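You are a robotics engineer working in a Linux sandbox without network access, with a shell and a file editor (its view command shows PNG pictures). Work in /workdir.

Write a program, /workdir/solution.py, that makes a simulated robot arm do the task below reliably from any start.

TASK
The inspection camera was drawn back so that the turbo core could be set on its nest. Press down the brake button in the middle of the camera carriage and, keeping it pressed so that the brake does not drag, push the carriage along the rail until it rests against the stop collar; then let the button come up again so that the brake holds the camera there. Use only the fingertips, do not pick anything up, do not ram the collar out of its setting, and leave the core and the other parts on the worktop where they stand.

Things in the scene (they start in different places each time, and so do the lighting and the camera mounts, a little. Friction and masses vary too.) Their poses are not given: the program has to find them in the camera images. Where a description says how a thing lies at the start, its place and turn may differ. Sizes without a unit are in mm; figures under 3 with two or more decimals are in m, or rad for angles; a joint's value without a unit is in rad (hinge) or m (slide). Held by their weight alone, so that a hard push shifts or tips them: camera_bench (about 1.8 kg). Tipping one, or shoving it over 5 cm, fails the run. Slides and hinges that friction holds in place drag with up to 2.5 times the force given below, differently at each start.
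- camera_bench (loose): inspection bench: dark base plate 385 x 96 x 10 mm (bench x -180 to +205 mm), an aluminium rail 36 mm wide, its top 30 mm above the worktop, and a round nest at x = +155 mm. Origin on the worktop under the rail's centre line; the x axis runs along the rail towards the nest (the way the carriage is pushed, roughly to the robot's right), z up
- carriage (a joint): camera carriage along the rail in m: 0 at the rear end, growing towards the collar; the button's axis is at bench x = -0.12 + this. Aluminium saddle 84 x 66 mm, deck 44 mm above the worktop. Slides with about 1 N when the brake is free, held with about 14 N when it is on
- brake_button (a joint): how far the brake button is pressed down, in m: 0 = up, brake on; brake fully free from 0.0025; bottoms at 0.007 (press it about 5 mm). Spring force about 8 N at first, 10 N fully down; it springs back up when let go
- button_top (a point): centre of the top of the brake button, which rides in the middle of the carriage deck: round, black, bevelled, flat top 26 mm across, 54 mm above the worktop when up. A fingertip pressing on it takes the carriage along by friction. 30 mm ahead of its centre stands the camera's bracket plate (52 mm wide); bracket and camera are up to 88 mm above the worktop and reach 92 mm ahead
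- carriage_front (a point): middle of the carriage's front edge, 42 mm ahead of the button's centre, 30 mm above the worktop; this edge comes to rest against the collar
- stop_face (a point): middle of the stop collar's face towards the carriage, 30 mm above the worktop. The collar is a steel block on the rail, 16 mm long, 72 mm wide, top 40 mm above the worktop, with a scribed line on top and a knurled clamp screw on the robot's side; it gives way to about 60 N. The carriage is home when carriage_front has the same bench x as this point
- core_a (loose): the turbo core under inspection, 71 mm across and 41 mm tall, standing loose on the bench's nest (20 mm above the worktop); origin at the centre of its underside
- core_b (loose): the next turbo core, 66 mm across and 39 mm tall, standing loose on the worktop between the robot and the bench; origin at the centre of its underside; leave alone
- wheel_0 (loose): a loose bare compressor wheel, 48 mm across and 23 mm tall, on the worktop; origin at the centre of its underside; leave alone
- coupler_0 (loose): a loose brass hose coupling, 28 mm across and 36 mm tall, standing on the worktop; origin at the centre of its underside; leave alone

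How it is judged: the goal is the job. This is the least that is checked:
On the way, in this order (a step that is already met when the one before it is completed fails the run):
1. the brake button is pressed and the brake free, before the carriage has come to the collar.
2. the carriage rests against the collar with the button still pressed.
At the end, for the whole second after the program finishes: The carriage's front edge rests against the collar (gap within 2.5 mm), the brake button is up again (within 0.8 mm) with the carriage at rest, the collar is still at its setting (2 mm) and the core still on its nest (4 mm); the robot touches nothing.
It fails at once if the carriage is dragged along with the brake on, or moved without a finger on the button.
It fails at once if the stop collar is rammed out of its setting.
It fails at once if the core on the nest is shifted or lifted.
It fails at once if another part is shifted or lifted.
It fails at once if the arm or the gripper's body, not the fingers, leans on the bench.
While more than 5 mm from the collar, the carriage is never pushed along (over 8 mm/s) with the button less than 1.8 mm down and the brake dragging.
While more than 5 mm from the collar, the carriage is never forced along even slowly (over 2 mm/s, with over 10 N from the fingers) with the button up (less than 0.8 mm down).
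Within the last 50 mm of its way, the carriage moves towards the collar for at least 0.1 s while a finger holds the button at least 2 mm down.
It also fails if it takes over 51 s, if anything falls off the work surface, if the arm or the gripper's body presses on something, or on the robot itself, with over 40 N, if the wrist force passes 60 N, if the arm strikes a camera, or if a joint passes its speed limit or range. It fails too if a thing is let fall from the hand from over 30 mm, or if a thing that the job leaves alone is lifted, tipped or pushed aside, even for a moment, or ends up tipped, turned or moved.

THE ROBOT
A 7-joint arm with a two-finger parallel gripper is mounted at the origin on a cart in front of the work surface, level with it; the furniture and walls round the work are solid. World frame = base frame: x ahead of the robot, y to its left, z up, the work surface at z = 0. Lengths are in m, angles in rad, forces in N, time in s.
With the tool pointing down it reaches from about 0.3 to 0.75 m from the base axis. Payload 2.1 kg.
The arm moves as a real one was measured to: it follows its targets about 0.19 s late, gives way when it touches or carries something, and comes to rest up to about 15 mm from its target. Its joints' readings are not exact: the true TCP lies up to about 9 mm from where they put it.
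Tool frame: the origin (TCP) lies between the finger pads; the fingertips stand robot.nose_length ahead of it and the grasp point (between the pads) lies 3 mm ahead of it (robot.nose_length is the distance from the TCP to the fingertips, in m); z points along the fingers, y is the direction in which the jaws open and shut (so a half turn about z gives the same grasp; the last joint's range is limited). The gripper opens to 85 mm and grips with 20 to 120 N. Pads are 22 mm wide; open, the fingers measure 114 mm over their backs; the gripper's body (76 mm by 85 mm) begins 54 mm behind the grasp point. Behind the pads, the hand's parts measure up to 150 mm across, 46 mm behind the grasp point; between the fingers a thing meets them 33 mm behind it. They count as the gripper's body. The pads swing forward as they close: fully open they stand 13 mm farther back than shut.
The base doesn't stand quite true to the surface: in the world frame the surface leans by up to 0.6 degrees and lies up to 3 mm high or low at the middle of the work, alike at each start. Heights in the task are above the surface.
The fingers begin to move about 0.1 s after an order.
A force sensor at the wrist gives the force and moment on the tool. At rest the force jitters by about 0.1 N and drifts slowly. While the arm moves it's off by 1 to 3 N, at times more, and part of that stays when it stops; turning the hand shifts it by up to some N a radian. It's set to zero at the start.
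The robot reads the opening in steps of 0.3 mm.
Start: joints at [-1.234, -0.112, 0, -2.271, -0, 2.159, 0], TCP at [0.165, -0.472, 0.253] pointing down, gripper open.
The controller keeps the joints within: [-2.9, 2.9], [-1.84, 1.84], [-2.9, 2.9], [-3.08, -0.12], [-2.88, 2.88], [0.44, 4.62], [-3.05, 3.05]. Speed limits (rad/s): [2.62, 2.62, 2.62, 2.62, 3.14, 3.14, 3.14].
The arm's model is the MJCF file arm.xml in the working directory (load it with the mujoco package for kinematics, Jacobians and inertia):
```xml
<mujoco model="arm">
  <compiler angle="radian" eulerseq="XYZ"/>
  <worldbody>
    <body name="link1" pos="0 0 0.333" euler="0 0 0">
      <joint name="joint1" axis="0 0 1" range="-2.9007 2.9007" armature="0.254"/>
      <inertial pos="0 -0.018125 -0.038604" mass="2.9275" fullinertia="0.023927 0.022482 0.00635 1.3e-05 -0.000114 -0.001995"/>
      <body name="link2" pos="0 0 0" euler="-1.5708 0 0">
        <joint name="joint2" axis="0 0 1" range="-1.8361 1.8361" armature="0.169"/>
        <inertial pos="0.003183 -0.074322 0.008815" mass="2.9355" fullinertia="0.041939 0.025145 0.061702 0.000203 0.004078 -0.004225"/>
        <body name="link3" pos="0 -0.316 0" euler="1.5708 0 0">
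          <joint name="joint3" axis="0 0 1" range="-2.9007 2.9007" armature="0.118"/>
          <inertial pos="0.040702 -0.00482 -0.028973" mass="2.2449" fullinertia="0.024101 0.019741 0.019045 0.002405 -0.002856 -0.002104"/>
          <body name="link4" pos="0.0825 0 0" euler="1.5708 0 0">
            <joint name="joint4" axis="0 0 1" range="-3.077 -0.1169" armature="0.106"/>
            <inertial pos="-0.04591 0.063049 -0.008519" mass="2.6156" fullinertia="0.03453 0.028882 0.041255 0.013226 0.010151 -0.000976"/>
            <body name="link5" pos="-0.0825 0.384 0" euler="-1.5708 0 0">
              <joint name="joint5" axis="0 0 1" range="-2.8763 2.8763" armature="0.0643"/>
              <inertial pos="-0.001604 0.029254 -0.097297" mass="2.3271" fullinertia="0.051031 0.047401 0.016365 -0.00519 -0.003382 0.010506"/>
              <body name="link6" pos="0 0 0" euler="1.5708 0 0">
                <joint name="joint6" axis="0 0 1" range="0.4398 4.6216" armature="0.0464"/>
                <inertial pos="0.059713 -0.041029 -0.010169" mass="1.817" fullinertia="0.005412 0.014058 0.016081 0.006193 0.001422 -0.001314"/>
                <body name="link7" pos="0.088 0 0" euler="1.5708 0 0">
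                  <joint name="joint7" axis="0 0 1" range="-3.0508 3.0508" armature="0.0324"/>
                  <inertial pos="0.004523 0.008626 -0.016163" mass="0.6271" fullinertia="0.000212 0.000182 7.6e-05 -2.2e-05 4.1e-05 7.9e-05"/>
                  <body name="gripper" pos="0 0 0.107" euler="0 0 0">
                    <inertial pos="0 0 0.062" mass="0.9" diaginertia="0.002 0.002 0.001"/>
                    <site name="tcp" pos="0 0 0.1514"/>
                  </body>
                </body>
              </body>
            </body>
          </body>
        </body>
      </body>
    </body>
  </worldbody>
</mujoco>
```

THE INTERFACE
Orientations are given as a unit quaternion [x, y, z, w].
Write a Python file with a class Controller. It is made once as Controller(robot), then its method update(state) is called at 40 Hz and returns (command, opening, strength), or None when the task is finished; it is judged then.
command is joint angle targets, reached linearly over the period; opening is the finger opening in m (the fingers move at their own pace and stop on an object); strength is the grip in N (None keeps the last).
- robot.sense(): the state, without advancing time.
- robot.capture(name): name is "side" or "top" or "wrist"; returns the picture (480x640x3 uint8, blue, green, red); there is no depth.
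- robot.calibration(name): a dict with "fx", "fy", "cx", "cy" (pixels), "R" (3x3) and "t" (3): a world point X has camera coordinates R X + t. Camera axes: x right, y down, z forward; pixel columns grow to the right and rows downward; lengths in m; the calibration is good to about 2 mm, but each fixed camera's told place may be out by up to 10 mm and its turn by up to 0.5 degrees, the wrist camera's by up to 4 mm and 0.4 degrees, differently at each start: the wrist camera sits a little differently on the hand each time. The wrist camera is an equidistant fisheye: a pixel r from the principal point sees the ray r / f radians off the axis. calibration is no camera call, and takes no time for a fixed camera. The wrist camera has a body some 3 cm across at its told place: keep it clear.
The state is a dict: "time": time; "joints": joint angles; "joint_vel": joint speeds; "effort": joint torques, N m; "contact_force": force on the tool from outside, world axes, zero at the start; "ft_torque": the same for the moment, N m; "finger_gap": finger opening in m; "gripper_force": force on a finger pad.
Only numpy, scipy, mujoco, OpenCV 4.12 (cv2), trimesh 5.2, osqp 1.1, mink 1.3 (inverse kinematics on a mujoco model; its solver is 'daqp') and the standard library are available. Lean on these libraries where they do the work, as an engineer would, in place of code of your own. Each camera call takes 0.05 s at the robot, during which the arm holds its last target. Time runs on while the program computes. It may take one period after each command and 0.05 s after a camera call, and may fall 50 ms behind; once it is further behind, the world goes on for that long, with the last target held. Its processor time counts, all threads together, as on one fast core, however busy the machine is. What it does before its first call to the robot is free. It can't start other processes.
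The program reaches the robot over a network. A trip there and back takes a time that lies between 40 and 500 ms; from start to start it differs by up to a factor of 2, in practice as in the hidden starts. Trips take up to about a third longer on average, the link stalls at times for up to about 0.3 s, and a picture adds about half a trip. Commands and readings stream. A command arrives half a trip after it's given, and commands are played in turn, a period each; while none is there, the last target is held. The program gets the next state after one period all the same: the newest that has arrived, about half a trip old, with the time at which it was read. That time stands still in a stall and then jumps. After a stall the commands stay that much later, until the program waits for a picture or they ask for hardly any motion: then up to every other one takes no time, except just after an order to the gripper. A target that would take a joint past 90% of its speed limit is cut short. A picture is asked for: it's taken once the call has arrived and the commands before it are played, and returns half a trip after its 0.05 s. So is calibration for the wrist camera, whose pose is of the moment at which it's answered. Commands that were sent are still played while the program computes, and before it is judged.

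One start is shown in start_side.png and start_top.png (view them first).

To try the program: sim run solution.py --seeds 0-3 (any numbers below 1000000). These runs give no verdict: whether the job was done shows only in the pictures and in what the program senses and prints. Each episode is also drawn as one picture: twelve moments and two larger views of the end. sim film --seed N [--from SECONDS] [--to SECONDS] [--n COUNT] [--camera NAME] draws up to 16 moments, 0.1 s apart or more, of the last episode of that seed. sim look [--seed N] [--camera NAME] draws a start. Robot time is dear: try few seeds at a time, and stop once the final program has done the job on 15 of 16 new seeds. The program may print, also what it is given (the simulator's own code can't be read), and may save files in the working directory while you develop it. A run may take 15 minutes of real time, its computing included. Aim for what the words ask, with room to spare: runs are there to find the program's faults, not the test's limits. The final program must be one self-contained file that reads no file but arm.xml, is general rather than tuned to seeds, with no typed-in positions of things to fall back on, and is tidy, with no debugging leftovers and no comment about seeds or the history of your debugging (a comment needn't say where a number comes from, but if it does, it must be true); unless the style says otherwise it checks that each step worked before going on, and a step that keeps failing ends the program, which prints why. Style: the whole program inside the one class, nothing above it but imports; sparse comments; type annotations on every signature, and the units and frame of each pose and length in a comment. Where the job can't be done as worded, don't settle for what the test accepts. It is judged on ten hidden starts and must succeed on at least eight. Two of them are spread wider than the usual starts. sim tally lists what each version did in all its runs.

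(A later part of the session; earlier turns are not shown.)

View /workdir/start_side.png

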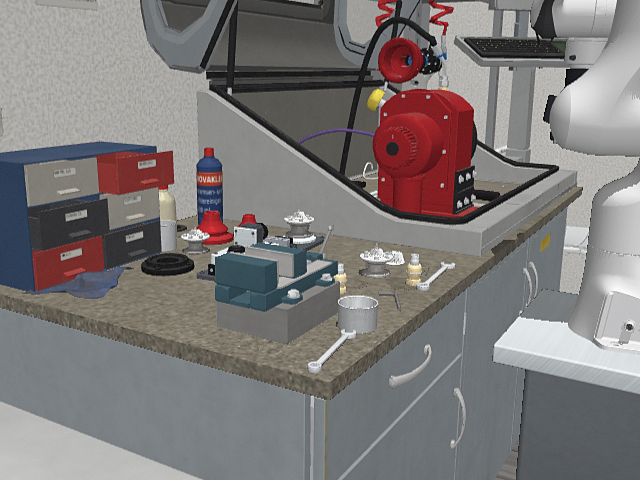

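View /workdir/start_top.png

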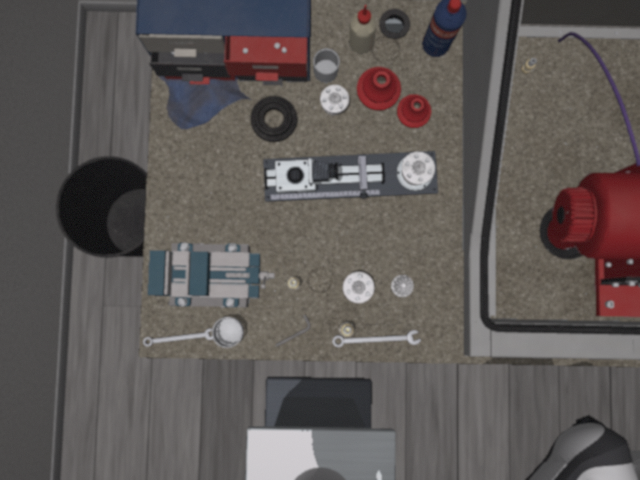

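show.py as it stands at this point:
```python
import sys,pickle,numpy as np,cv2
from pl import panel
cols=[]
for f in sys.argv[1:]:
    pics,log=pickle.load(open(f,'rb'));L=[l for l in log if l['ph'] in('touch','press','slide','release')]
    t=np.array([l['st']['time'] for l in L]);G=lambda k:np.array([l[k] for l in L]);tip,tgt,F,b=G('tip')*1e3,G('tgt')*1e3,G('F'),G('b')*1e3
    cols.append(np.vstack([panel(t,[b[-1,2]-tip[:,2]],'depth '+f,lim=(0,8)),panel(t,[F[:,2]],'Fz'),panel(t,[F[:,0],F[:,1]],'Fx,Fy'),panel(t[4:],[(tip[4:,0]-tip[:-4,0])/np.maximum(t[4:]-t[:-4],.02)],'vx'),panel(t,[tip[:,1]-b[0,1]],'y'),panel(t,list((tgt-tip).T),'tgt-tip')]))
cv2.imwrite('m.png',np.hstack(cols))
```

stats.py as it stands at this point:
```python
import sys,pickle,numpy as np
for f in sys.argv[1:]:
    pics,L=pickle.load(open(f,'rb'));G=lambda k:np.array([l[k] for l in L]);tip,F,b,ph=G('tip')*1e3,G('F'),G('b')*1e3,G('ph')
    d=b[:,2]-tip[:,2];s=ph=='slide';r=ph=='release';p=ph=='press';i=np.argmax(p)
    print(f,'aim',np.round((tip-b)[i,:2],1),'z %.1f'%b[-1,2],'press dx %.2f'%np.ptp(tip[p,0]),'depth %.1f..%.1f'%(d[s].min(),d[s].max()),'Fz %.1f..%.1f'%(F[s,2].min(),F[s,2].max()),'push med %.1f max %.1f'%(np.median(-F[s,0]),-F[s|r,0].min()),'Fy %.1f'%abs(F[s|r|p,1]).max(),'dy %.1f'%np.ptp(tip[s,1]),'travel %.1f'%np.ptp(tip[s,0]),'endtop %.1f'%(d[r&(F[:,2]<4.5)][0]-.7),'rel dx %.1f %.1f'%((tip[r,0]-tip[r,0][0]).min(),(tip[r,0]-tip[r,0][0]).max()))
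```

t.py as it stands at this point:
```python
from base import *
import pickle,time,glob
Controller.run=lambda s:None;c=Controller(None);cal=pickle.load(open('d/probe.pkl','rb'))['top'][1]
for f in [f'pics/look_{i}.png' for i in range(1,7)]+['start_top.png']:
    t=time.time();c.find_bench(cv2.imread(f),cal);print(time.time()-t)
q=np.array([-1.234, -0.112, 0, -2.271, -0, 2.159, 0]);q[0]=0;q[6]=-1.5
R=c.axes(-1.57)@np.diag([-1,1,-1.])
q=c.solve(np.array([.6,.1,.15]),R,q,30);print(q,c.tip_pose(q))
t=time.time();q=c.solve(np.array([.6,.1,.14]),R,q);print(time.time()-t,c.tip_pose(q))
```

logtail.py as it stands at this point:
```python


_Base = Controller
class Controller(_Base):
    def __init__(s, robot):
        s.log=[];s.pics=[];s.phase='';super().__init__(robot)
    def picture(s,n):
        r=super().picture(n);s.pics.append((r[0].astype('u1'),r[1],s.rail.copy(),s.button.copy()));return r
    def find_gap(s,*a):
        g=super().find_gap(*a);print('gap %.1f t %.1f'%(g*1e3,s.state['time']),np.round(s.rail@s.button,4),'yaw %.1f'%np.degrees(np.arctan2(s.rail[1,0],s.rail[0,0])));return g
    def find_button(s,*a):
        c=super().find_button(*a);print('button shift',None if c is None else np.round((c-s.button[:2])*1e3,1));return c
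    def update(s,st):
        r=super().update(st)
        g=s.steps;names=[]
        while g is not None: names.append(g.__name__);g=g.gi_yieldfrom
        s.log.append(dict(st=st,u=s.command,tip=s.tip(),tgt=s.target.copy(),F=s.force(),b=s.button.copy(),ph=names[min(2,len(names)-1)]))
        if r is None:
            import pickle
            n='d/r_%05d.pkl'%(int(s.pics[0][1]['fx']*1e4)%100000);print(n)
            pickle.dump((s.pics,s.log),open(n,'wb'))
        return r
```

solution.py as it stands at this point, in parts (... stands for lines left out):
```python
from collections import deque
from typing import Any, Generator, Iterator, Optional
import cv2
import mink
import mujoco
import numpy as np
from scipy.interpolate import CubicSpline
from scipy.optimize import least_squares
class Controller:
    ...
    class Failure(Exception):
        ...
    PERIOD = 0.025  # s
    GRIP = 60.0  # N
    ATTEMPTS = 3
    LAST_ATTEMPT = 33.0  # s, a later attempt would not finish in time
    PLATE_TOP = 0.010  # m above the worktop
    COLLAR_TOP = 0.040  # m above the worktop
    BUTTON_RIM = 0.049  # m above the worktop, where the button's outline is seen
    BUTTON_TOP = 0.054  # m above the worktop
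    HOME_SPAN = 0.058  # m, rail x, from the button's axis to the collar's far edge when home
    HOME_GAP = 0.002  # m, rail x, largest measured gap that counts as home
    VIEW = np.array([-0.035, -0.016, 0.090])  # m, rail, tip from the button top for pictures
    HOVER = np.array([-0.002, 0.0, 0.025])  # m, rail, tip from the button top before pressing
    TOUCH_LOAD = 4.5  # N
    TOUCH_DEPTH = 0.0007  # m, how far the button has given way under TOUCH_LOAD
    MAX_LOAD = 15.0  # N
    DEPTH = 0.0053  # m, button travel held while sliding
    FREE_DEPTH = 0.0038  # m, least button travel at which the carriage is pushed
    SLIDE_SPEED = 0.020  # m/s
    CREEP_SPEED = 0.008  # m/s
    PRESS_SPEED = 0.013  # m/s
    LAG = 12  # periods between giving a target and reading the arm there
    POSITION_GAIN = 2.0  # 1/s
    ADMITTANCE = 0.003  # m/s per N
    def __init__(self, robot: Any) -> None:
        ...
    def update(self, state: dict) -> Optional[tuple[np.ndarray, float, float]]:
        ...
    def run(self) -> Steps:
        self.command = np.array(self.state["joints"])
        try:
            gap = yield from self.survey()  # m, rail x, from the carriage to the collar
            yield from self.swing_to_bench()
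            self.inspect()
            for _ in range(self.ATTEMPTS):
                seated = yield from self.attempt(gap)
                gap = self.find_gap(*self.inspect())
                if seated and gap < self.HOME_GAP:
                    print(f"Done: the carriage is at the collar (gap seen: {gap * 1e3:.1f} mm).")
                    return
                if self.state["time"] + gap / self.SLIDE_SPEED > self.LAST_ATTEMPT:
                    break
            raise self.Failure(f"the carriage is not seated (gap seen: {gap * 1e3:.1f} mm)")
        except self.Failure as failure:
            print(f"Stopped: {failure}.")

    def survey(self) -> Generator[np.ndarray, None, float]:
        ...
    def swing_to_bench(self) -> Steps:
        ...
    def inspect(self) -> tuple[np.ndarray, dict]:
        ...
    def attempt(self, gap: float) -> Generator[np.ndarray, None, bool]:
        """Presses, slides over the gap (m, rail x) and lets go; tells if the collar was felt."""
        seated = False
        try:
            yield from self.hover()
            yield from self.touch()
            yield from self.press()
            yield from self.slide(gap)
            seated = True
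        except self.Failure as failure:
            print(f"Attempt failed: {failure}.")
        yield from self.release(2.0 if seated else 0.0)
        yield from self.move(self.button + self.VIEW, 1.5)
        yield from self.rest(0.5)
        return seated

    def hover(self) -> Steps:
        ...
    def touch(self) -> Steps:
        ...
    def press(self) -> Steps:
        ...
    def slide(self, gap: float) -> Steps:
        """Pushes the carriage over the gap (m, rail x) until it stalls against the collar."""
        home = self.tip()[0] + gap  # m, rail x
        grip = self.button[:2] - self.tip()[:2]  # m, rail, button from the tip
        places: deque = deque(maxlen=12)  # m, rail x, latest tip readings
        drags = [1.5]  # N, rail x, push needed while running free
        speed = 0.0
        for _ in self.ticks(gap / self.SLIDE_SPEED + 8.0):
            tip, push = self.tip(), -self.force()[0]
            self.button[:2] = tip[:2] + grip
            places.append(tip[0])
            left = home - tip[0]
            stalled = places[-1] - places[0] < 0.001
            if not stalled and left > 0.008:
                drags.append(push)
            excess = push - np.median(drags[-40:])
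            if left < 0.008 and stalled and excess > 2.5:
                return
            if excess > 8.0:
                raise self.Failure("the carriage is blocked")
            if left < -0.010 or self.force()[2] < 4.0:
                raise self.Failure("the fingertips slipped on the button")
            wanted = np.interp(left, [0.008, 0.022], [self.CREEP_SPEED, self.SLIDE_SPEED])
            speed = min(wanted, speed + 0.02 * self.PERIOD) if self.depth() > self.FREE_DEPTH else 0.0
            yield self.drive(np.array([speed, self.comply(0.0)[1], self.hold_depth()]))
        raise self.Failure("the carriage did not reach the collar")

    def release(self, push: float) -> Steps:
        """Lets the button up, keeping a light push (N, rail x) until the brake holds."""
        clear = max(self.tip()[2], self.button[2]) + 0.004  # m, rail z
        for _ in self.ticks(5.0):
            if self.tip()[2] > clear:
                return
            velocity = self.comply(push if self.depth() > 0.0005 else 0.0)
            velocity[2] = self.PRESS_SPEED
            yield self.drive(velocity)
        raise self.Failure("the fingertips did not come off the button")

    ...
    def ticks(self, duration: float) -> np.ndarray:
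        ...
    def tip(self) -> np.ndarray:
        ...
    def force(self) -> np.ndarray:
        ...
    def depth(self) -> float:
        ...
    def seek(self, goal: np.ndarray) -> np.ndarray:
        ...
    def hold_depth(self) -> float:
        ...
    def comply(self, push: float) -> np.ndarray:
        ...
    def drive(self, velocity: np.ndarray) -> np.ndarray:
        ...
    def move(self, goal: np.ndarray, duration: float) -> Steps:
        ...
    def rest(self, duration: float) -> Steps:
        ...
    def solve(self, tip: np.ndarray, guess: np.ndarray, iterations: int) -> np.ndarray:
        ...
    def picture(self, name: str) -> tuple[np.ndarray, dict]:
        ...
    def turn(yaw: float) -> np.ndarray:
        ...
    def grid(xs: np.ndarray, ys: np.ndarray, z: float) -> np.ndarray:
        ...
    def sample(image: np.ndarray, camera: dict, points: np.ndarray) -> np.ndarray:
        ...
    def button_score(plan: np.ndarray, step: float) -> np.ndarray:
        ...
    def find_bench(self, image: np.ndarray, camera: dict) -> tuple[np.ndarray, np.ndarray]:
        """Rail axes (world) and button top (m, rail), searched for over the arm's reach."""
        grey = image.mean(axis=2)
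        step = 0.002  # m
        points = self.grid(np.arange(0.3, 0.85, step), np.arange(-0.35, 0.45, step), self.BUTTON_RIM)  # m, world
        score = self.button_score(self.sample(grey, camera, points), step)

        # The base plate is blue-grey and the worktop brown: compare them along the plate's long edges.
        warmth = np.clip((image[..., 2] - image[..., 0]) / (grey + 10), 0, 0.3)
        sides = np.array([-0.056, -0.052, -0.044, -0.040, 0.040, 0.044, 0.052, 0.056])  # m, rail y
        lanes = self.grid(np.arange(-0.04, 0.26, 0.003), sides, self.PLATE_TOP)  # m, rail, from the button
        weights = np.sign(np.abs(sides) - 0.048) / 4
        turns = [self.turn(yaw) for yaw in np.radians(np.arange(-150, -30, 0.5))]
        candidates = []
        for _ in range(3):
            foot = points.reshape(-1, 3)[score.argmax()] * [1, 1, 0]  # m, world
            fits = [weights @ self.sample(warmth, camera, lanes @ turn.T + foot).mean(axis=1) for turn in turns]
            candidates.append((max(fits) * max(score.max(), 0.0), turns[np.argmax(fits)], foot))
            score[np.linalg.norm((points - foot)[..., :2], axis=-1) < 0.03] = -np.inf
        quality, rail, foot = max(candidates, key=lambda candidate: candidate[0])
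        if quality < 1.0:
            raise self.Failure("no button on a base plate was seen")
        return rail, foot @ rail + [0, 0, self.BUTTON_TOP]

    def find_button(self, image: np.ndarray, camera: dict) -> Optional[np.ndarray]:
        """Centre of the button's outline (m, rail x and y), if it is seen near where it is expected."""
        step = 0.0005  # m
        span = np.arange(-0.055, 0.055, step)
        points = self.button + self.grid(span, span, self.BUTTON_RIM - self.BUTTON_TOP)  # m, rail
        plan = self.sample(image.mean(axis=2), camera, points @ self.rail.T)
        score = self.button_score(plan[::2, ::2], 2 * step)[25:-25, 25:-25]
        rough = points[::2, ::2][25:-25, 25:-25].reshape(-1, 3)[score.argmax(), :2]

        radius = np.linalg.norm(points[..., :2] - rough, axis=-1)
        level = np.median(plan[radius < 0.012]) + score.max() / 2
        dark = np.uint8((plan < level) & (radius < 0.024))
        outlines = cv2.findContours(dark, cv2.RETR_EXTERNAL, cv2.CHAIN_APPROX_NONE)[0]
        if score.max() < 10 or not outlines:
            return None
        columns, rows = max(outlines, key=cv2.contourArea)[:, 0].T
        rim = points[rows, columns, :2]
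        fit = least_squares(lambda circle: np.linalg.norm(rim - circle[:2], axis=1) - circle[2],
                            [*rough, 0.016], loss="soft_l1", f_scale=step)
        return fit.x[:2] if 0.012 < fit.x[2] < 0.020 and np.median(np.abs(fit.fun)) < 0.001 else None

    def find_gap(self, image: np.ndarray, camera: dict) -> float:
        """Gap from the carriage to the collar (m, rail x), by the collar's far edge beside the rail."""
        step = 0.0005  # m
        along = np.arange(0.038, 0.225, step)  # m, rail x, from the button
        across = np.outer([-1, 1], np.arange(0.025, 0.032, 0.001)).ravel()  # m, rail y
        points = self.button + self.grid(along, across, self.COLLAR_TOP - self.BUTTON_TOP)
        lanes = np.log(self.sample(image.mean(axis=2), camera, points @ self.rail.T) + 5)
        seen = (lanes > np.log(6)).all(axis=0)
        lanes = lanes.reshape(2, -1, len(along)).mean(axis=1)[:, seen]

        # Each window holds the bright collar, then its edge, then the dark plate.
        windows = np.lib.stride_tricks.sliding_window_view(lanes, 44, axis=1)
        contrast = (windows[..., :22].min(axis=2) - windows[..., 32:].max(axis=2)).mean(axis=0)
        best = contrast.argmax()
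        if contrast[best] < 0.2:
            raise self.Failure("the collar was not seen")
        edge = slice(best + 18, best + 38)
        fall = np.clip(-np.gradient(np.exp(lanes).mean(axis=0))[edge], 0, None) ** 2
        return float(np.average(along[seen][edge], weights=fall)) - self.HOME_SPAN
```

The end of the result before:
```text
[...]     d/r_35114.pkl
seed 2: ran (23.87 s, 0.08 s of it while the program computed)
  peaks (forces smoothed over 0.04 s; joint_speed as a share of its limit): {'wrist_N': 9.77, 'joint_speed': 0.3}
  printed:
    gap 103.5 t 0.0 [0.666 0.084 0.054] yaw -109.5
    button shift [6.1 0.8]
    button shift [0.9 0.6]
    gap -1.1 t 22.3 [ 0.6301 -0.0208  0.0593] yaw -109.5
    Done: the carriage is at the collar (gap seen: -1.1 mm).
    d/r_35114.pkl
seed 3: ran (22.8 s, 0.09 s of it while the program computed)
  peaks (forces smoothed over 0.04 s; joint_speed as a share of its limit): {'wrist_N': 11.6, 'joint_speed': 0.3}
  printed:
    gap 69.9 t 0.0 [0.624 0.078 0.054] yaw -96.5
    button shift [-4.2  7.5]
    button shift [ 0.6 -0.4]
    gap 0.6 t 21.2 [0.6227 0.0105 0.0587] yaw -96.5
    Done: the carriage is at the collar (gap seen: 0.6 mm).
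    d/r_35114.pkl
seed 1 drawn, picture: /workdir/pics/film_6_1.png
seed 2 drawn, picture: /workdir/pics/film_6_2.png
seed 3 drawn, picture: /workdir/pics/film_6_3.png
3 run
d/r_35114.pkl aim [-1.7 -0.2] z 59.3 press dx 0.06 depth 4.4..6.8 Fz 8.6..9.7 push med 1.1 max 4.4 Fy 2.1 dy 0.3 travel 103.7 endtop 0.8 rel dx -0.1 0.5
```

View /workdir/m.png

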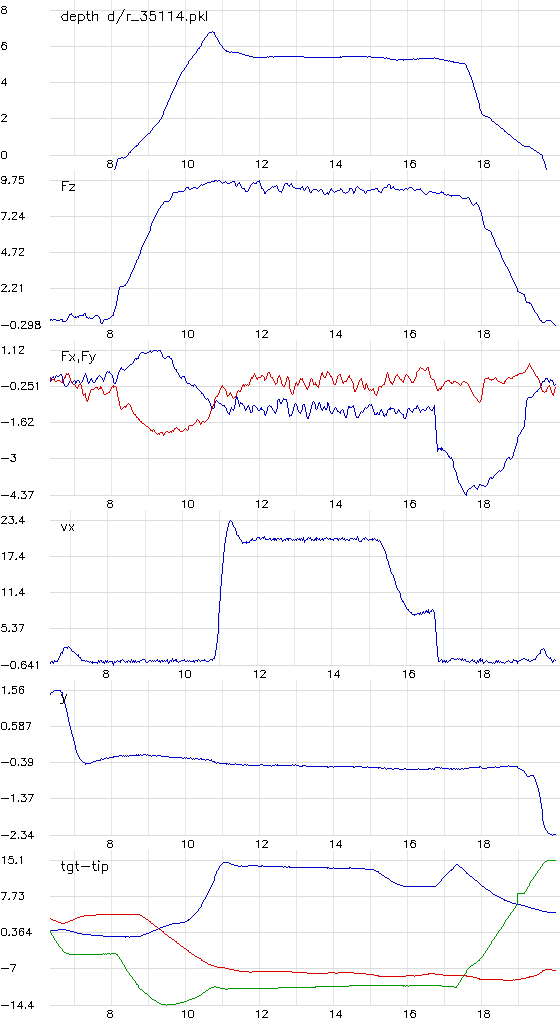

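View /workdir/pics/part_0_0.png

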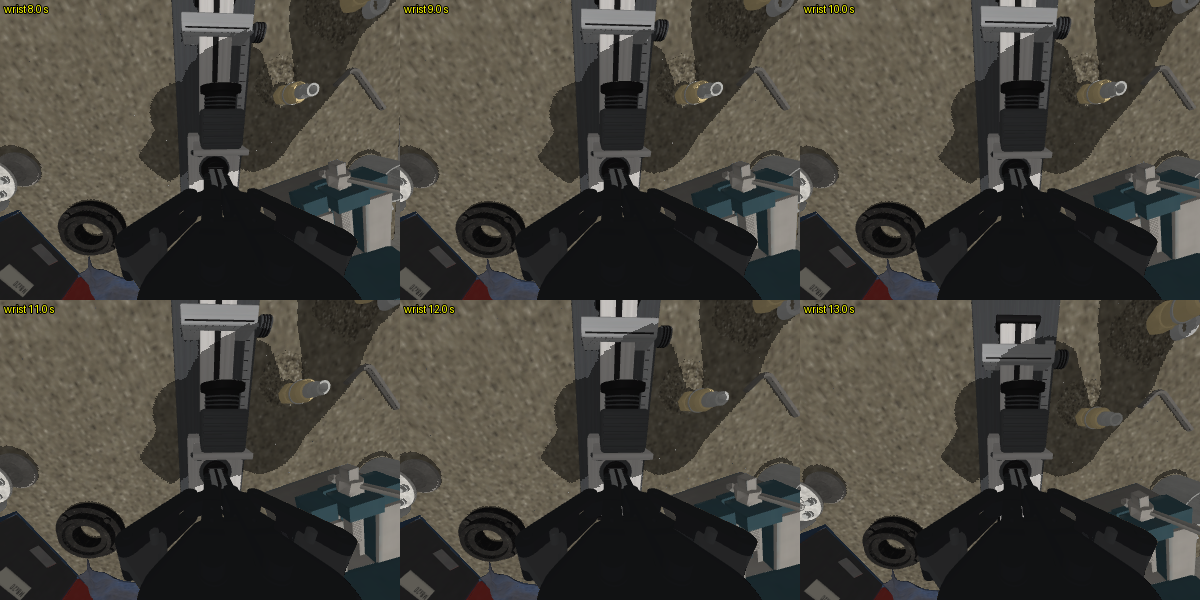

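```bash
cd /workdir; python - <<'E'
s=open('solution.py').read()
def R(a,b):
    global s
    assert s.count(a)==1,a
    s=s.replace(a,b)
R("np.arange(-0.055, 0.055, step)","np.arange(-0.070, 0.070, step)")
R('''            self.inspect()
            for''','''            self.inspect()
            if np.linalg.norm(self.button + self.VIEW - self.tip()) > 0.015:
                yield from self.go_to_view(1.0)
                self.inspect()
            for''')
R('''        yield from self.move(self.button + self.VIEW, 1.5)
        yield from self.rest(0.5)
        return seated
''','''        yield from self.go_to_view(1.5)
        return seated

    def go_to_view(self, duration: float) -> Steps:
        yield from self.move(self.button + self.VIEW, duration)
        yield from self.rest(0.5)
''')
R("excess > 8.0","excess > 6.0")
open('solution.py','w').write(s)
E
sed -i "s/int(s.pics\[0\]\[1\]\['fx'\]\*1e4)/int(abs(s.pics[0][1]['t'][1])*1e7)/" logtail.py; grep -n "d/r_" logtail.py
python - <<'E'
import pickle,numpy as np
p,_=pickle.load(open('d/p1.pkl','rb'))
def tri(obs):
    A=np.zeros((3,3));b=np.zeros(3)
    for i,(u,v) in obs:
        c=p[i][1];x,y=(u-c['cx'])/c['fx'],(v-c['cy'])/c['fy'];r=np.hypot(x,y);d=c['R'].T@np.r_[np.sin(r)*x/r,np.sin(r)*y/r,np.cos(r)];M=np.eye(3)-np.outer(d,d);A+=M;b+=M@(-c['R'].T@c['t'])
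    return np.linalg.solve(A,b)
print('vise hub',tri([(0,(513,206)),(1,(555,251)),(4,(567,238))]))
print('vise handle end',tri([(0,(602,238)),(1,(638,279))]))
E
for s in $(seq 100 139); do sim look --seed $s --camera top; done | awk '{print $2}' > looks.txt
cat > t.py <<'E'
import pickle,cv2,numpy as np,types
src=open('solution.py').read().replace("        if quality < 1.0","        self.q=sorted(round(float(c[0]),1) for c in candidates)\n        if quality < 1.0").replace("        if contrast[best] < 0.2","        self.c=(contrast[best],np.where(abs(np.arange(len(contrast))-best)>25,contrast,-9).max())\n        if contrast[best] < 0.2")
exec(src)
c=Controller(types.SimpleNamespace(nose_length=.022));cal=dict(pickle.load(open('d/probe.pkl','rb'))['top'][1],fisheye=False)
T=[]
for f in open('looks.txt').read().split():
    im=cv2.imread(f).astype('f4');c.rail,c.button=c.find_bench(im,cal);g=c.find_gap(im,cal)
    print(c.q,np.round(c.c,2),'gap %.0f'%(g*1e3),np.round(c.rail@c.button,3),round(np.degrees(np.arctan2(c.rail[1,0],c.rail[0,0]))))
    v=c.sample(im,cal,(c.button+c.grid(np.arange(-.09,.31,.001),np.arange(.06,-.06,-.001),-.014))@c.rail.T).astype('u1')
    cv2.circle(v,(90,60),2,(0,0,255));x=int(90+g*1e3+58);cv2.line(v,(x,10),(x,40),(0,255,0));cv2.line(v,(250,60),(400,60),(0,0,255));T.append(v)
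cv2.imwrite('m.png',np.vstack([np.hstack(T[i:i+4]) for i in range(0,40,4)]))
E
python t.py
```

View /workdir/m.png

```text
20:            n='d/r_%05d.pkl'%(int(abs(s.pics[0][1]['t'][1])*1e7)%100000);print(n)
vise hub [0.45119847 0.1272109  0.02063908]
vise handle end [0.38767361 0.17406013 0.05997134]
[0.3, 1.1, 8.1] [0.51 0.04] gap 72 [0.678 0.058 0.054] -112
[0.3, 1.5, 10.1] [0.63 0.08] gap 63 [0.666 0.05  0.054] -98
[0.2, 1.0, 7.5] [0.58 0.06] gap 65 [0.662 0.054 0.054] -102
[0.3, 0.9, 9.5] [0.58 0.01] gap 80 [0.616 0.102 0.054] -90
[0.2, 0.7, 8.0] [0.48 0.01] gap 99 [0.636 0.06  0.054] -108
[0.2, 0.9, 9.7] [0.47 0.05] gap 78 [0.708 0.106 0.054] -97
[0.1, 0.5, 8.3] [0.71 0.11] gap 89 [0.648 0.078 0.054] -110
[0.2, 0.8, 9.4] [0.71 0.03] gap 109 [0.676 0.188 0.054] -92
[0.3, 0.8, 7.9] [0.69 0.03] gap 96 [0.654 0.142 0.054] -104
[0.4, 1.4, 9.2] [0.69 0.01] gap 107 [0.662 0.07  0.054] -104
[0.0, 0.4, 7.9] [0.75 0.02] gap 99 [0.696 0.148 0.054] -101
[0.1, 1.1, 8.4] [0.49 0.1 ] gap 89 [0.62  0.122 0.054] -94
[0.3, 1.1, 9.9] [ 0.78 -0.01] gap 101 [0.652 0.082 0.054] -110
[0.2, 0.7, 7.8] [0.47 0.02] gap 107 [0.654 0.082 0.054] -98
[0.2, 0.5, 8.7] [0.48 0.06] gap 64 [0.668 0.096 0.054] -94
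[0.2, 0.7, 8.9] [0.53 0.03] gap 96 [0.63  0.126 0.054] -90
[0.2, 0.8, 7.0] [0.43 0.03] gap 97 [0.688 0.134 0.054] -89
[1.3, 2.0, 7.3] [0.55 0.2 ] gap 99 [0.652 0.084 0.054] -104
[0.2, 1.2, 8.4] [0.46 0.01] gap 101 [0.702 0.156 0.054] -107
[0.3, 0.9, 8.2] [ 0.67 -0.  ] gap 103 [0.6   0.108 0.054] -107
[0.1, 0.3, 7.6] [0.62 0.03] gap 81 [0.686 0.032 0.054] -94
[0.2, 0.5, 7.0] [0.35 0.01] gap 78 [0.616 0.106 0.054] -97
[0.1, 0.9, 6.7] [0.48 0.  ] gap 94 [0.652 0.118 0.054] -105
[0.1, 0.3, 7.1] [0.76 0.04] gap 93 [0.702 0.014 0.054] -108
[0.2, 1.6, 11.9] [0.49 0.  ] gap 86 [0.566 0.048 0.054] -92
[0.2, 1.2, 7.7] [0.55 0.03] gap 80 [0.716 0.104 0.054] -108
[0.4, 0.8, 7.0] [0.68 0.07] gap 76 [0.702 0.166 0.054] -85
[0.2, 0.8, 5.0] [0.45 0.03] gap 82 [0.648 0.106 0.054] -88
[0.3, 1.4, 9.6] [0.48 0.02] gap 88 [0.664 0.178 0.054] -100
[0.3, 1.7, 7.7] [0.58 0.17] gap 72 [0.69  0.058 0.054] -90
[0.3, 0.9, 4.6] [0.54 0.22] gap 64 [0.684 0.04  0.054] -100
[0.3, 0.9, 9.2] [0.66 0.04] gap 97 [0.656 0.09  0.054] -109
[0.1, 1.3, 9.4] [0.56 0.09] gap 67 [0.63  0.076 0.054] -90
[0.1, 1.2, 4.9] [0.52 0.15] gap 90 [0.642 0.184 0.054] -96
[0.2, 1.2, 11.4] [0.48 0.04] gap 94 [0.678 0.084 0.054] -91
[0.1, 0.2, 11.0] [ 0.66 -0.01] gap 79 [0.702 0.144 0.054] -88
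[0.2, 0.8, 8.8] [0.46 0.02] gap 108 [0.66  0.04  0.054] -104
[0.3, 0.9, 7.4] [0.72 0.04] gap 102 [0.67  0.172 0.054] -94
[0.2, 0.9, 7.3] [0.43 0.01] gap 108 [0.558 0.07  0.054] -88
[0.4, 1.2, 10.2] [0.49 0.03] gap 86 [0.666 0.044 0.054] -111
```

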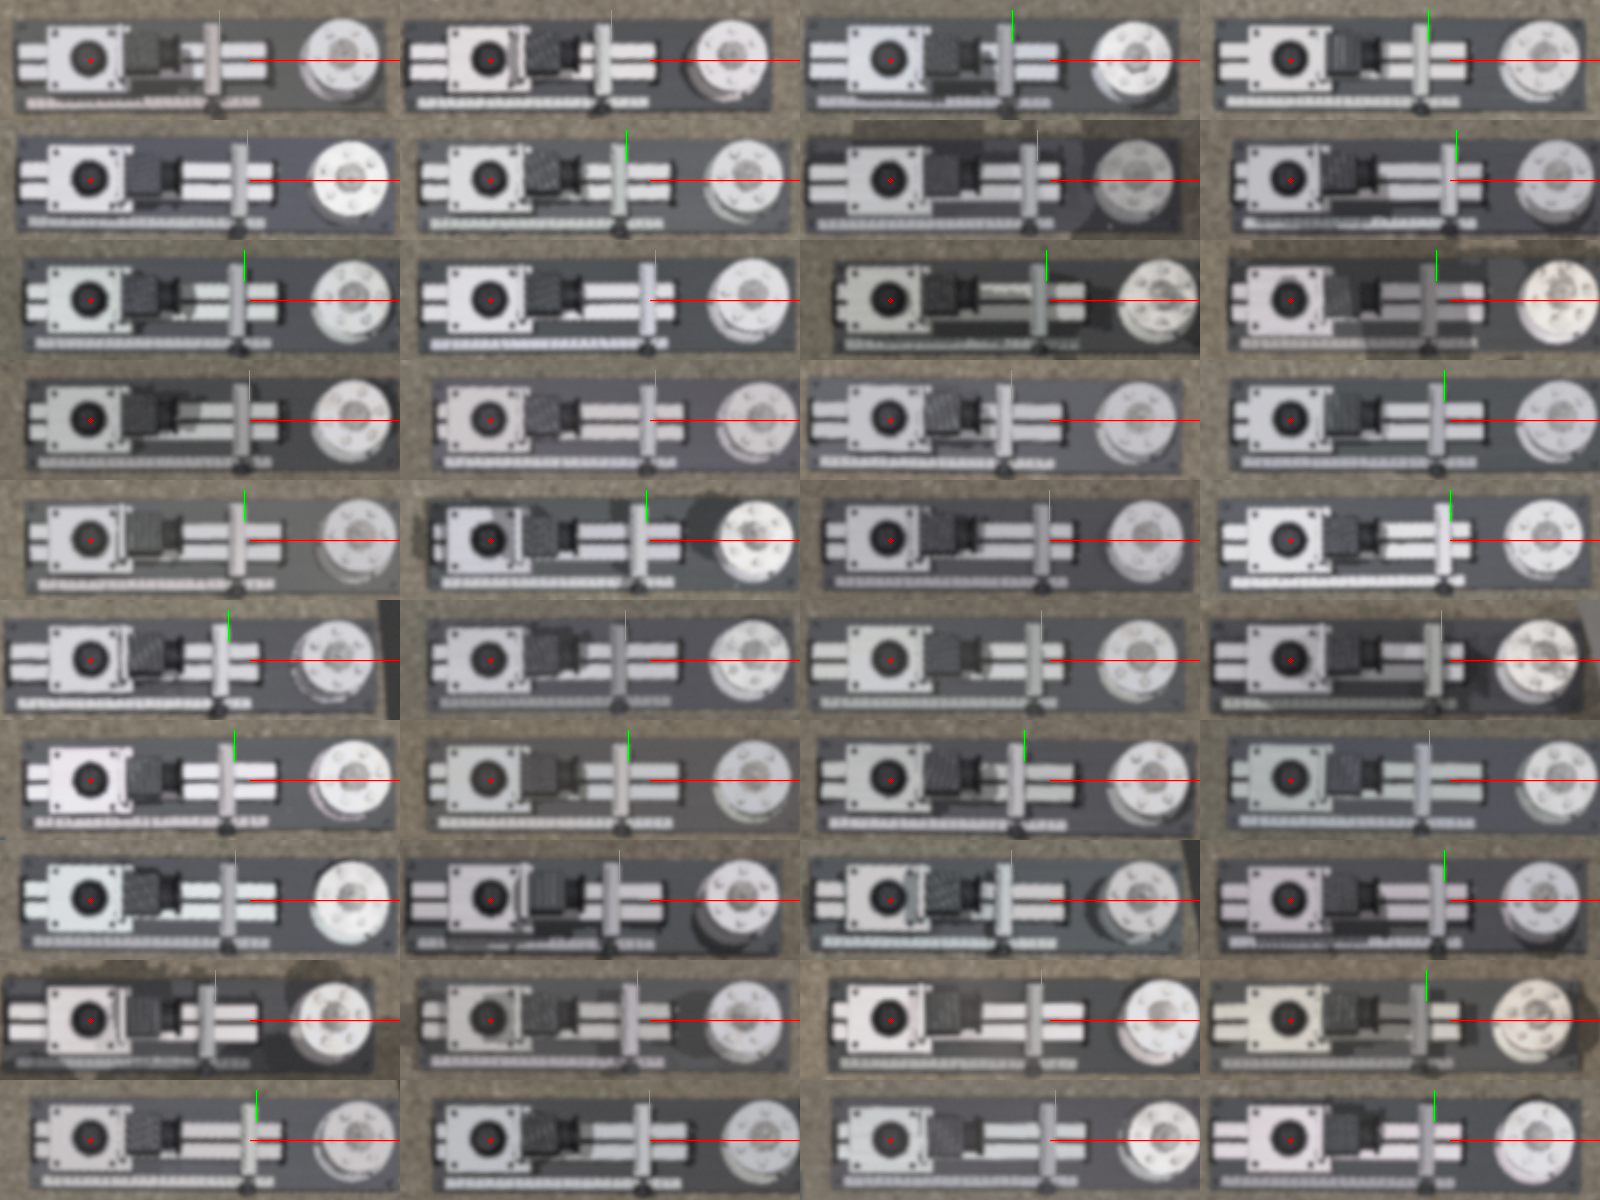

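```bash
cd /workdir; python - <<'E'
s=open('solution.py').read()
def R(a,b):
    global s
    assert s.count(a)==1,a
    s=s.replace(a,b)
R('''    def release(self, push: float) -> Steps:
        """Lets the button up, keeping a light push (N, rail x) until the brake holds."""
''','''    def release(self, push: float) -> Generator[np.ndarray, None, bool]:
        """Lifts off, with a light push (N, rail x) until the brake holds; tells if the button rose."""
''')
R('''        for _ in self.ticks(5.0):
            if self.tip()[2] > clear:
                return
''','''        rose = False
        for _ in self.ticks(5.0):
            rose = rose or (self.depth() < 0.003 and self.force()[2] > self.TOUCH_LOAD / 2)
            if self.tip()[2] > clear:
                return bool(rose)
''')
R('''        yield from self.release(2.0 if seated else 0.0)
        yield from self.go_to_view(1.5)
        return seated
''','''        rose = yield from self.release(2.0 if seated else 0.0)
        if seated and not rose:
            print("Attempt failed: the button was not felt coming up.")
        yield from self.go_to_view(1.5)
        return seated and rose
''')
R("tells if the collar was felt.","tells if every step worked.")
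R("the carriage is not seated (gap","the carriage is not confirmed home and braked (gap")
R("quality < 1.0","quality < 2.0")
open('solution.py','w').write(s)
E
rm d/r_*; cat solution.py logtail.py > dev.py; cp dev.py fault.py; cat >> fault.py <<'E'
    def survey(s):
        return (yield from super().survey())-0.03
E
sim run fault.py --seeds 4; python show.py d/r_*
```

View /workdir/m.png

```text
seed 4: ran (39.28 s, 0.16 s of it while the program computed)
  peaks (forces smoothed over 0.04 s; joint_speed as a share of its limit): {'wrist_N': 10.96, 'joint_speed': 0.29}
  printed:
    gap 78.6 t 0.0 [0.618 0.046 0.054] yaw -110.0
    button shift [ 1.8 17.4]
    button shift [0.4 0.5]
    Attempt failed: the fingertips slipped on the button.
    button shift [3.1 0. ]
    gap 19.1 t 22.6 [ 0.6131 -0.0204  0.0588] yaw -110.0
    button shift [-0.2  0.2]
    gap -1.2 t 37.5 [ 0.6061 -0.04    0.0583] yaw -110.0
    Done: the carriage is at the collar (gap seen: -1.2 mm).
    d/r_26880.pkl
seed 4 drawn, picture: /workdir/pics/film_7_4.png
1 run
```

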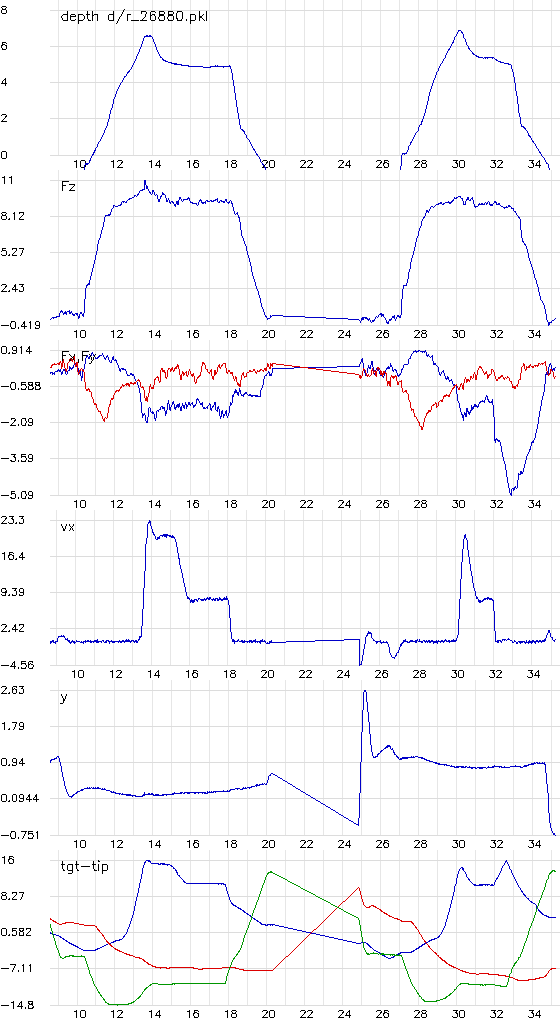

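```bash
cd /workdir; rm d/r_*; sim run dev.py --seeds 200-205 | grep -v drawn; python stats.py d/r_*; python -c "
import pickle,glob,cv2,numpy as np
P=[pickle.load(open(f,'rb'))[0] for f in sorted(glob.glob('d/r_*'))]
cv2.imwrite('m.png',np.vstack([np.hstack([p[k][0][:340,190:450] for p in P]) for k in(1,-1)]))"
```

View /workdir/m.png

```text
seed 200: ran (25.99 s, 0.15 s of it while the program computed)
  peaks (forces smoothed over 0.04 s; joint_speed as a share of its limit): {'wrist_N': 11.02, 'joint_speed': 0.29}
  printed:
    gap 100.6 t 0.0 [0.6   0.062 0.054] yaw -107.0
    button shift [-4.7 13.5]
    button shift [-0.  -0.8]
    button shift [1.  0.7]
    gap -0.1 t 24.4 [ 0.5839 -0.034   0.0585] yaw -107.0
    Done: the carriage is at the collar (gap seen: -0.1 mm).
    d/r_43279.pkl
seed 201: ran (26.13 s, 0.14 s of it while the program computed)
  peaks (forces smoothed over 0.04 s; joint_speed as a share of its limit): {'wrist_N': 11.56, 'joint_speed': 0.29}
  printed:
    gap 93.4 t 0.0 [0.61  0.068 0.054] yaw -96.5
    button shift [8.6 9.2]
    button shift [-0.5 -0.6]
    button shift [1.2 0.4]
    gap 0.0 t 24.6 [ 0.6065 -0.0376  0.0586] yaw -96.5
    Done: the carriage is at the collar (gap seen: 0.0 mm).
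    d/r_12683.pkl
seed 202: ran (24.72 s, 0.14 s of it while the program computed)
  peaks (forces smoothed over 0.04 s; joint_speed as a share of its limit): {'wrist_N': 10.14, 'joint_speed': 0.3}
  printed:
    gap 114.3 t 0.0 [0.66  0.1   0.054] yaw -94.0
    button shift [-0.2  2.9]
    button shift [ 0.8 -0.2]
    gap -0.2 t 23.1 [ 0.6538 -0.0155  0.0594] yaw -94.0
    Done: the carriage is at the collar (gap seen: -0.2 mm).
    d/r_99252.pkl
seed 203: ran (26.22 s, 0.15 s of it while the program computed)
  peaks (forces smoothed over 0.04 s; joint_speed as a share of its limit): {'wrist_N': 10.62, 'joint_speed': 0.32}
  printed:
    gap 98.0 t 0.0 [0.614 0.16  0.054] yaw -105.0
    button shift [16.2 17.2]
    button shift [-0.5 -0.5]
    button shift [1.  0.7]
    gap -1.3 t 24.5 [0.5993 0.0447 0.0589] yaw -105.0
    Done: the carriage is at the collar (gap seen: -1.3 mm).
    d/r_46150.pkl
seed 204: ran (23.52 s, 0.07 s of it while the program computed)
  peaks (forces smoothed over 0.04 s; joint_speed as a share of its limit): {'wrist_N': 10.56, 'joint_speed': 0.3}
  printed:
    gap 84.5 t 0.0 [0.656 0.104 0.054] yaw -106.0
    button shift [-3.3  1.5]
    button shift [1.3 0.1]
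    gap -0.7 t 21.9 [0.634  0.0224 0.0593] yaw -106.0
    Done: the carriage is at the collar (gap seen: -0.7 mm).
    d/r_80694.pkl
seed 205: ran (26.26 s, 0.12 s of it while the program computed)
  peaks (forces smoothed over 0.04 s; joint_speed as a share of its limit): {'wrist_N': 10.21, 'joint_speed': 0.31}
  printed:
    gap 110.6 t 0.0 [0.684 0.134 0.054] yaw -107.0
    button shift [ 6.4 11.3]
    button shift [ 0.  -0.5]
    button shift [1.2 0.2]
    gap 0.1 t 24.6 [0.6597 0.0171 0.0599] yaw -107.0
    Done: the carriage is at the collar (gap seen: 0.1 mm).
    d/r_98056.pkl
6 run
d/r_12683.pkl aim [-2.3  1.6] z 58.6 press dx 0.12 depth 4.3..7.0 Fz 8.7..11.2 push med 1.9 max 5.7 Fy 2.4 dy 0.6 travel 96.1 endtop 0.5 rel dx -0.2 0.1
d/r_43279.pkl aim [-1.8 -0. ] z 58.5 press dx 0.07 depth 4.3..6.9 Fz 8.4..11.0 push med 1.6 max 5.1 Fy 2.1 dy 0.7 travel 100.2 endtop 0.7 rel dx -0.1 0.0
d/r_46150.pkl aim [-1.1  0.2] z 58.9 press dx 0.06 depth 4.4..6.8 Fz 8.4..10.6 push med 1.9 max 6.1 Fy 2.1 dy 1.8 travel 98.5 endtop 0.7 rel dx -0.2 0.7
d/r_80694.pkl aim [-1.8  1.1] z 59.3 press dx 0.06 depth 4.3..6.9 Fz 8.8..10.5 push med 0.9 max 4.5 Fy 1.5 dy 0.3 travel 86.4 endtop 0.6 rel dx -0.1 1.4
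d/r_98056.pkl aim [-1.9 -0.1] z 59.9 press dx 0.09 depth 4.3..6.9 Fz 8.5..10.0 push med 1.5 max 5.0 Fy 2.0 dy 0.2 travel 111.3 endtop 0.8 rel dx -0.2 0.5
d/r_99252.pkl aim [-1.3  0.1] z 59.4 press dx 0.10 depth 4.4..6.9 Fz 8.8..10.2 push med 1.6 max 5.2 Fy 2.1 dy 0.8 travel 115.0 endtop 0.5 rel dx -0.1 0.1
```

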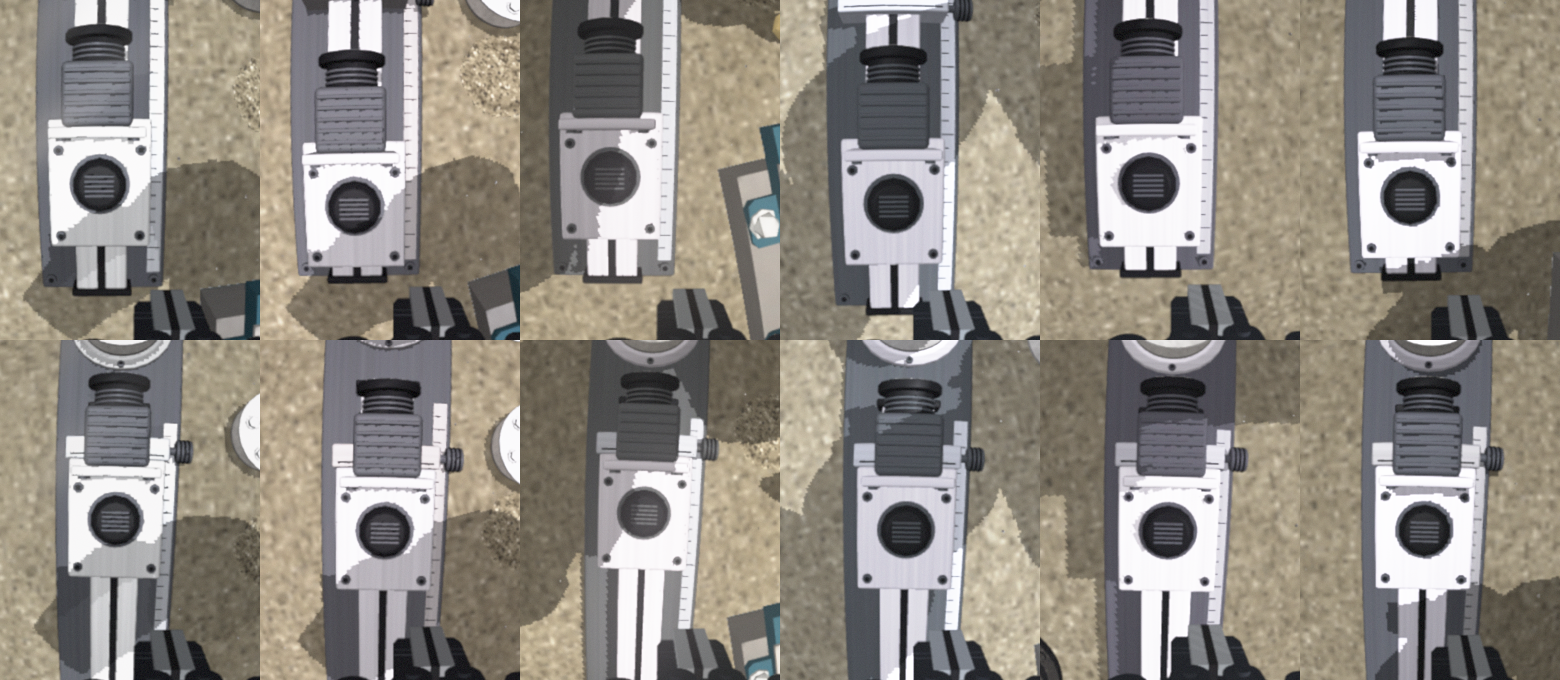

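```bash
cd /workdir; sed -n 1,245p solution.py; sim tally
```

```text
from collections import deque
from typing import Any, Generator, Iterator, Optional

import cv2
import mink
import mujoco
import numpy as np
from scipy.interpolate import CubicSpline
from scipy.optimize import least_squares


class Controller:
    """Presses the brake button with the shut fingertips and slides the carriage to the collar.

    Units are m, rad, N and s. "World" is the robot's base frame. "Rail" is the world frame
    turned about z so that x points along the rail to the nest. "Tip" is the middle of the
    shut fingertips. The steps are generators that yield one joint target per period.
    """

    class Failure(Exception):
        """A step did not work."""

    Steps = Iterator[np.ndarray]

    PERIOD = 0.025  # s
    GRIP = 60.0  # N
    ATTEMPTS = 3
    LAST_ATTEMPT = 33.0  # s, a later attempt would not finish in time

    PLATE_TOP = 0.010  # m above the worktop
    COLLAR_TOP = 0.040  # m above the worktop
    BUTTON_RIM = 0.049  # m above the worktop, where the button's outline is seen
    BUTTON_TOP = 0.054  # m above the worktop
    HOME_SPAN = 0.058  # m, rail x, from the button's axis to the collar's far edge when home
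    HOME_GAP = 0.002  # m, rail x, largest measured gap that counts as home

    VIEW = np.array([-0.035, -0.016, 0.090])  # m, rail, tip from the button top for pictures
    HOVER = np.array([-0.002, 0.0, 0.025])  # m, rail, tip from the button top before pressing
    TOUCH_LOAD = 4.5  # N
    TOUCH_DEPTH = 0.0007  # m, how far the button has given way under TOUCH_LOAD
    MAX_LOAD = 15.0  # N
    DEPTH = 0.0053  # m, button travel held while sliding
    FREE_DEPTH = 0.0038  # m, least button travel at which the carriage is pushed
    SLIDE_SPEED = 0.020  # m/s
    CREEP_SPEED = 0.008  # m/s
    PRESS_SPEED = 0.013  # m/s

    LAG = 12  # periods between giving a target and reading the arm there
    POSITION_GAIN = 2.0  # 1/s
    ADMITTANCE = 0.003  # m/s per N

    def __init__(self, robot: Any) -> None:
        self.robot = robot
        self.nose = robot.nose_length  # m, tool z, from the TCP to the tip
        self.model = mujoco.MjModel.from_xml_path("arm.xml")
        self.data = mujoco.MjData(self.model)
        self.config = mink.Configuration(self.model)
        self.tool_task = mink.FrameTask("tcp", "site", 1.0, 0.5)
        self.elbow_task = mink.PostureTask(self.model, [0, 0, 0.2, 0, 0, 0, 0])
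        self.elbow_task.set_target(np.zeros(7))
        self.limits = [mink.ConfigurationLimit(self.model, min_distance_from_limits=0.05)]

        self.state: dict = {}
        self.command = np.zeros(7)  # rad, latest joint target
        self.rail = np.eye(3)  # rail axes as columns, world
        self.target = np.zeros(3)  # m, rail, commanded tip
        self.button = np.zeros(3)  # m, rail, centre of the button's top when up
        self.forces: deque = deque(maxlen=40)  # N, world, latest wrist readings
        self.tare = np.zeros(3)  # N, world
        self.steps = self.run()

    def update(self, state: dict) -> Optional[tuple[np.ndarray, float, float]]:
        self.state = state
        self.forces.append(np.array(state["contact_force"]))
        command = next(self.steps, None)
        if command is None:
            return None
        self.command = command
        return command, 0.0, self.GRIP

    # The job

    def run(self) -> Steps:
        self.command = np.array(self.state["joints"])
        try:
            gap = yield from self.survey()  # m, rail x, from the carriage to the collar
            yield from self.swing_to_bench()
            self.inspect()
            if np.linalg.norm(self.button + self.VIEW - self.tip()) > 0.015:
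                yield from self.go_to_view(1.0)
                self.inspect()
            for _ in range(self.ATTEMPTS):
                seated = yield from self.attempt(gap)
                gap = self.find_gap(*self.inspect())
                if seated and gap < self.HOME_GAP:
                    print(f"Done: the carriage is at the collar (gap seen: {gap * 1e3:.1f} mm).")
                    return
                if self.state["time"] + gap / self.SLIDE_SPEED > self.LAST_ATTEMPT:
                    break
            raise self.Failure(f"the carriage is not confirmed home and braked (gap seen: {gap * 1e3:.1f} mm)")
        except self.Failure as failure:
            print(f"Stopped: {failure}.")

    def survey(self) -> Generator[np.ndarray, None, float]:
        """Sets the rail frame and the button from the top camera; returns the gap (m, rail x)."""
        for _ in range(self.ATTEMPTS):
            image, camera = self.picture("top")
            try:
                self.rail, self.button = self.find_bench(image, camera)
                return self.find_gap(image, camera)
            except self.Failure as failure:
                print(f"Survey failed: {failure}.")
                yield self.command
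        raise self.Failure("the top camera does not show the bench")

    def swing_to_bench(self) -> Steps:
        """Turns about the base first and reaches out late, which keeps clear of the furniture."""
        self.target = self.button + self.VIEW
        start = self.command
        ahead = np.r_[0.0, start[1:6], -np.pi / 2]
        goal = self.solve(self.target, ahead, 50)
        via = start + (goal - start) * [0.7, 0, 0, 0, 0, 0, 0.7]
        path = CubicSpline([0.0, 1.7, 3.4], [start, via, goal], bc_type="clamped")
        for time in self.ticks(3.4):
            yield path(time)
        yield from self.rest(0.6)
        if np.linalg.norm(self.tip() - self.target) > 0.03:
            raise self.Failure("the arm did not reach the bench")
        if self.state["finger_gap"] > 0.004:
            raise self.Failure("the fingers did not shut")

    def inspect(self) -> tuple[np.ndarray, dict]:
        """Updates the button's place from the wrist camera; returns the picture used."""
        for _ in range(self.ATTEMPTS):
            image, camera = self.picture("wrist")
            centre = self.find_button(image, camera)
            if centre is not None:
                self.button[:2] = centre
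                return image, camera
        raise self.Failure("the wrist camera does not show the button")

    def attempt(self, gap: float) -> Generator[np.ndarray, None, bool]:
        """Presses, slides over the gap (m, rail x) and lets go; tells if every step worked."""
        seated = False
        try:
            yield from self.hover()
            yield from self.touch()
            yield from self.press()
            yield from self.slide(gap)
            seated = True
        except self.Failure as failure:
            print(f"Attempt failed: {failure}.")
        rose = yield from self.release(2.0 if seated else 0.0)
        if seated and not rose:
            print("Attempt failed: the button was not felt coming up.")
        yield from self.go_to_view(1.5)
        return seated and rose

    def go_to_view(self, duration: float) -> Steps:
        yield from self.move(self.button + self.VIEW, duration)
        yield from self.rest(0.5)

    def hover(self) -> Steps:
        goal = self.button + self.HOVER  # m, rail
        yield from self.move(goal, 1.6)
        for _ in self.ticks(2.0):
            if np.linalg.norm((goal - self.tip())[:2]) < 0.002:
                break
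            yield self.drive(self.seek(goal))
        if np.linalg.norm((goal - self.tip())[:2]) > 0.005:
            raise self.Failure("the fingertips did not settle over the button")
        self.tare = np.mean(list(self.forces)[-8:], axis=0)

    def touch(self) -> Steps:
        """Descends until the button's spring preload is half taken up, which gives its height."""
        for _ in self.ticks(6.0):
            load = self.force()[2]
            if load > self.TOUCH_LOAD:
                height = self.tip()[2] + self.TOUCH_DEPTH  # m, rail z
                if abs(height - self.BUTTON_TOP) > 0.018:
                    raise self.Failure("the fingertips met something other than the button")
                self.button[2] = height
                return
            velocity = self.seek(self.button + self.HOVER) if load < 1.5 else np.zeros(3)
            velocity[2] = -self.PRESS_SPEED
            yield self.drive(velocity)
        raise self.Failure("the fingertips met nothing")

    def press(self) -> Steps:
        for _ in self.ticks(4.0):
            if self.depth() > self.DEPTH - 0.001:
                return
            velocity = self.comply(0.0)
            velocity[2] = self.hold_depth()
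            yield self.drive(velocity)
        raise self.Failure("the button did not go down")

    def slide(self, gap: float) -> Steps:
        """Pushes the carriage over the gap (m, rail x) until it stalls against the collar."""
        home = self.tip()[0] + gap  # m, rail x
        grip = self.button[:2] - self.tip()[:2]  # m, rail, button from the tip
        places: deque = deque(maxlen=12)  # m, rail x, latest tip readings
        drags = [1.5]  # N, rail x, push needed while running free
        speed = 0.0
        for _ in self.ticks(gap / self.SLIDE_SPEED + 8.0):
            tip, push = self.tip(), -self.force()[0]
            self.button[:2] = tip[:2] + grip
            places.append(tip[0])
            left = home - tip[0]
            stalled = places[-1] - places[0] < 0.001
            if not stalled and left > 0.008:
                drags.append(push)
            excess = push - np.median(drags[-40:])
            if left < 0.008 and stalled and excess > 2.5:
                return
            if excess > 6.0:
                raise self.Failure("the carriage is blocked")
            if left < -0.010 or self.force()[2] < 4.0:
                raise self.Failure("the fingertips slipped on the button")
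            wanted = np.interp(left, [0.008, 0.022], [self.CREEP_SPEED, self.SLIDE_SPEED])
            speed = min(wanted, speed + 0.02 * self.PERIOD) if self.depth() > self.FREE_DEPTH else 0.0
            yield self.drive(np.array([speed, self.comply(0.0)[1], self.hold_depth()]))
        raise self.Failure("the carriage did not reach the collar")

    def release(self, push: float) -> Generator[np.ndarray, None, bool]:
        """Lifts off, with a light push (N, rail x) until the brake holds; tells if the button rose."""
        clear = max(self.tip()[2], self.button[2]) + 0.004  # m, rail z
        rose = False
        for _ in self.ticks(5.0):
            rose = rose or (self.depth() < 0.003 and self.force()[2] > self.TOUCH_LOAD / 2)
            if self.tip()[2] > clear:
                return bool(rose)
            velocity = self.comply(push if self.depth() > 0.0005 else 0.0)
            velocity[2] = self.PRESS_SPEED
            yield self.drive(velocity)
        raise self.Failure("the fingertips did not come off the button")

    # Motion

    def ticks(self, duration: float) -> np.ndarray:
        return np.arange(1, round(duration / self.PERIOD) + 1) * self.PERIOD

    def tip(self) -> np.ndarray:
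        """Tip position by the joint readings (m, rail)."""
        self.data.qpos[:] = self.state["joints"]
version 1, probe.py: 1 runs, on seeds 0; peak wrist force 0 N, highest fall 0 mm, largest shift of a thing to be left alone 0 mm
version 2, probe.py: 1 runs, on seeds 0; peak wrist force 1 N, highest fall 0 mm, largest shift of a thing to be left alone 0 mm
version 3, dev.py: 1 runs, on seeds 0; peak wrist force 11 N, highest fall 0 mm, largest shift of a thing to be left alone 0 mm
version 4, dev.py: 3 runs, on seeds 1-3; peak wrist force 12 N, highest fall 0 mm, largest shift of a thing to be left alone 0 mm
version 5, fault.py: 1 runs, on seeds 4; peak wrist force 11 N, highest fall 0 mm, largest shift of a thing to be left alone 0 mm
version 6, dev.py: 6 runs, on seeds 200-205; peak wrist force 12 N, highest fall 0 mm, largest shift of a thing to be left alone 0 mm
The program as it stands hasn't run.
```

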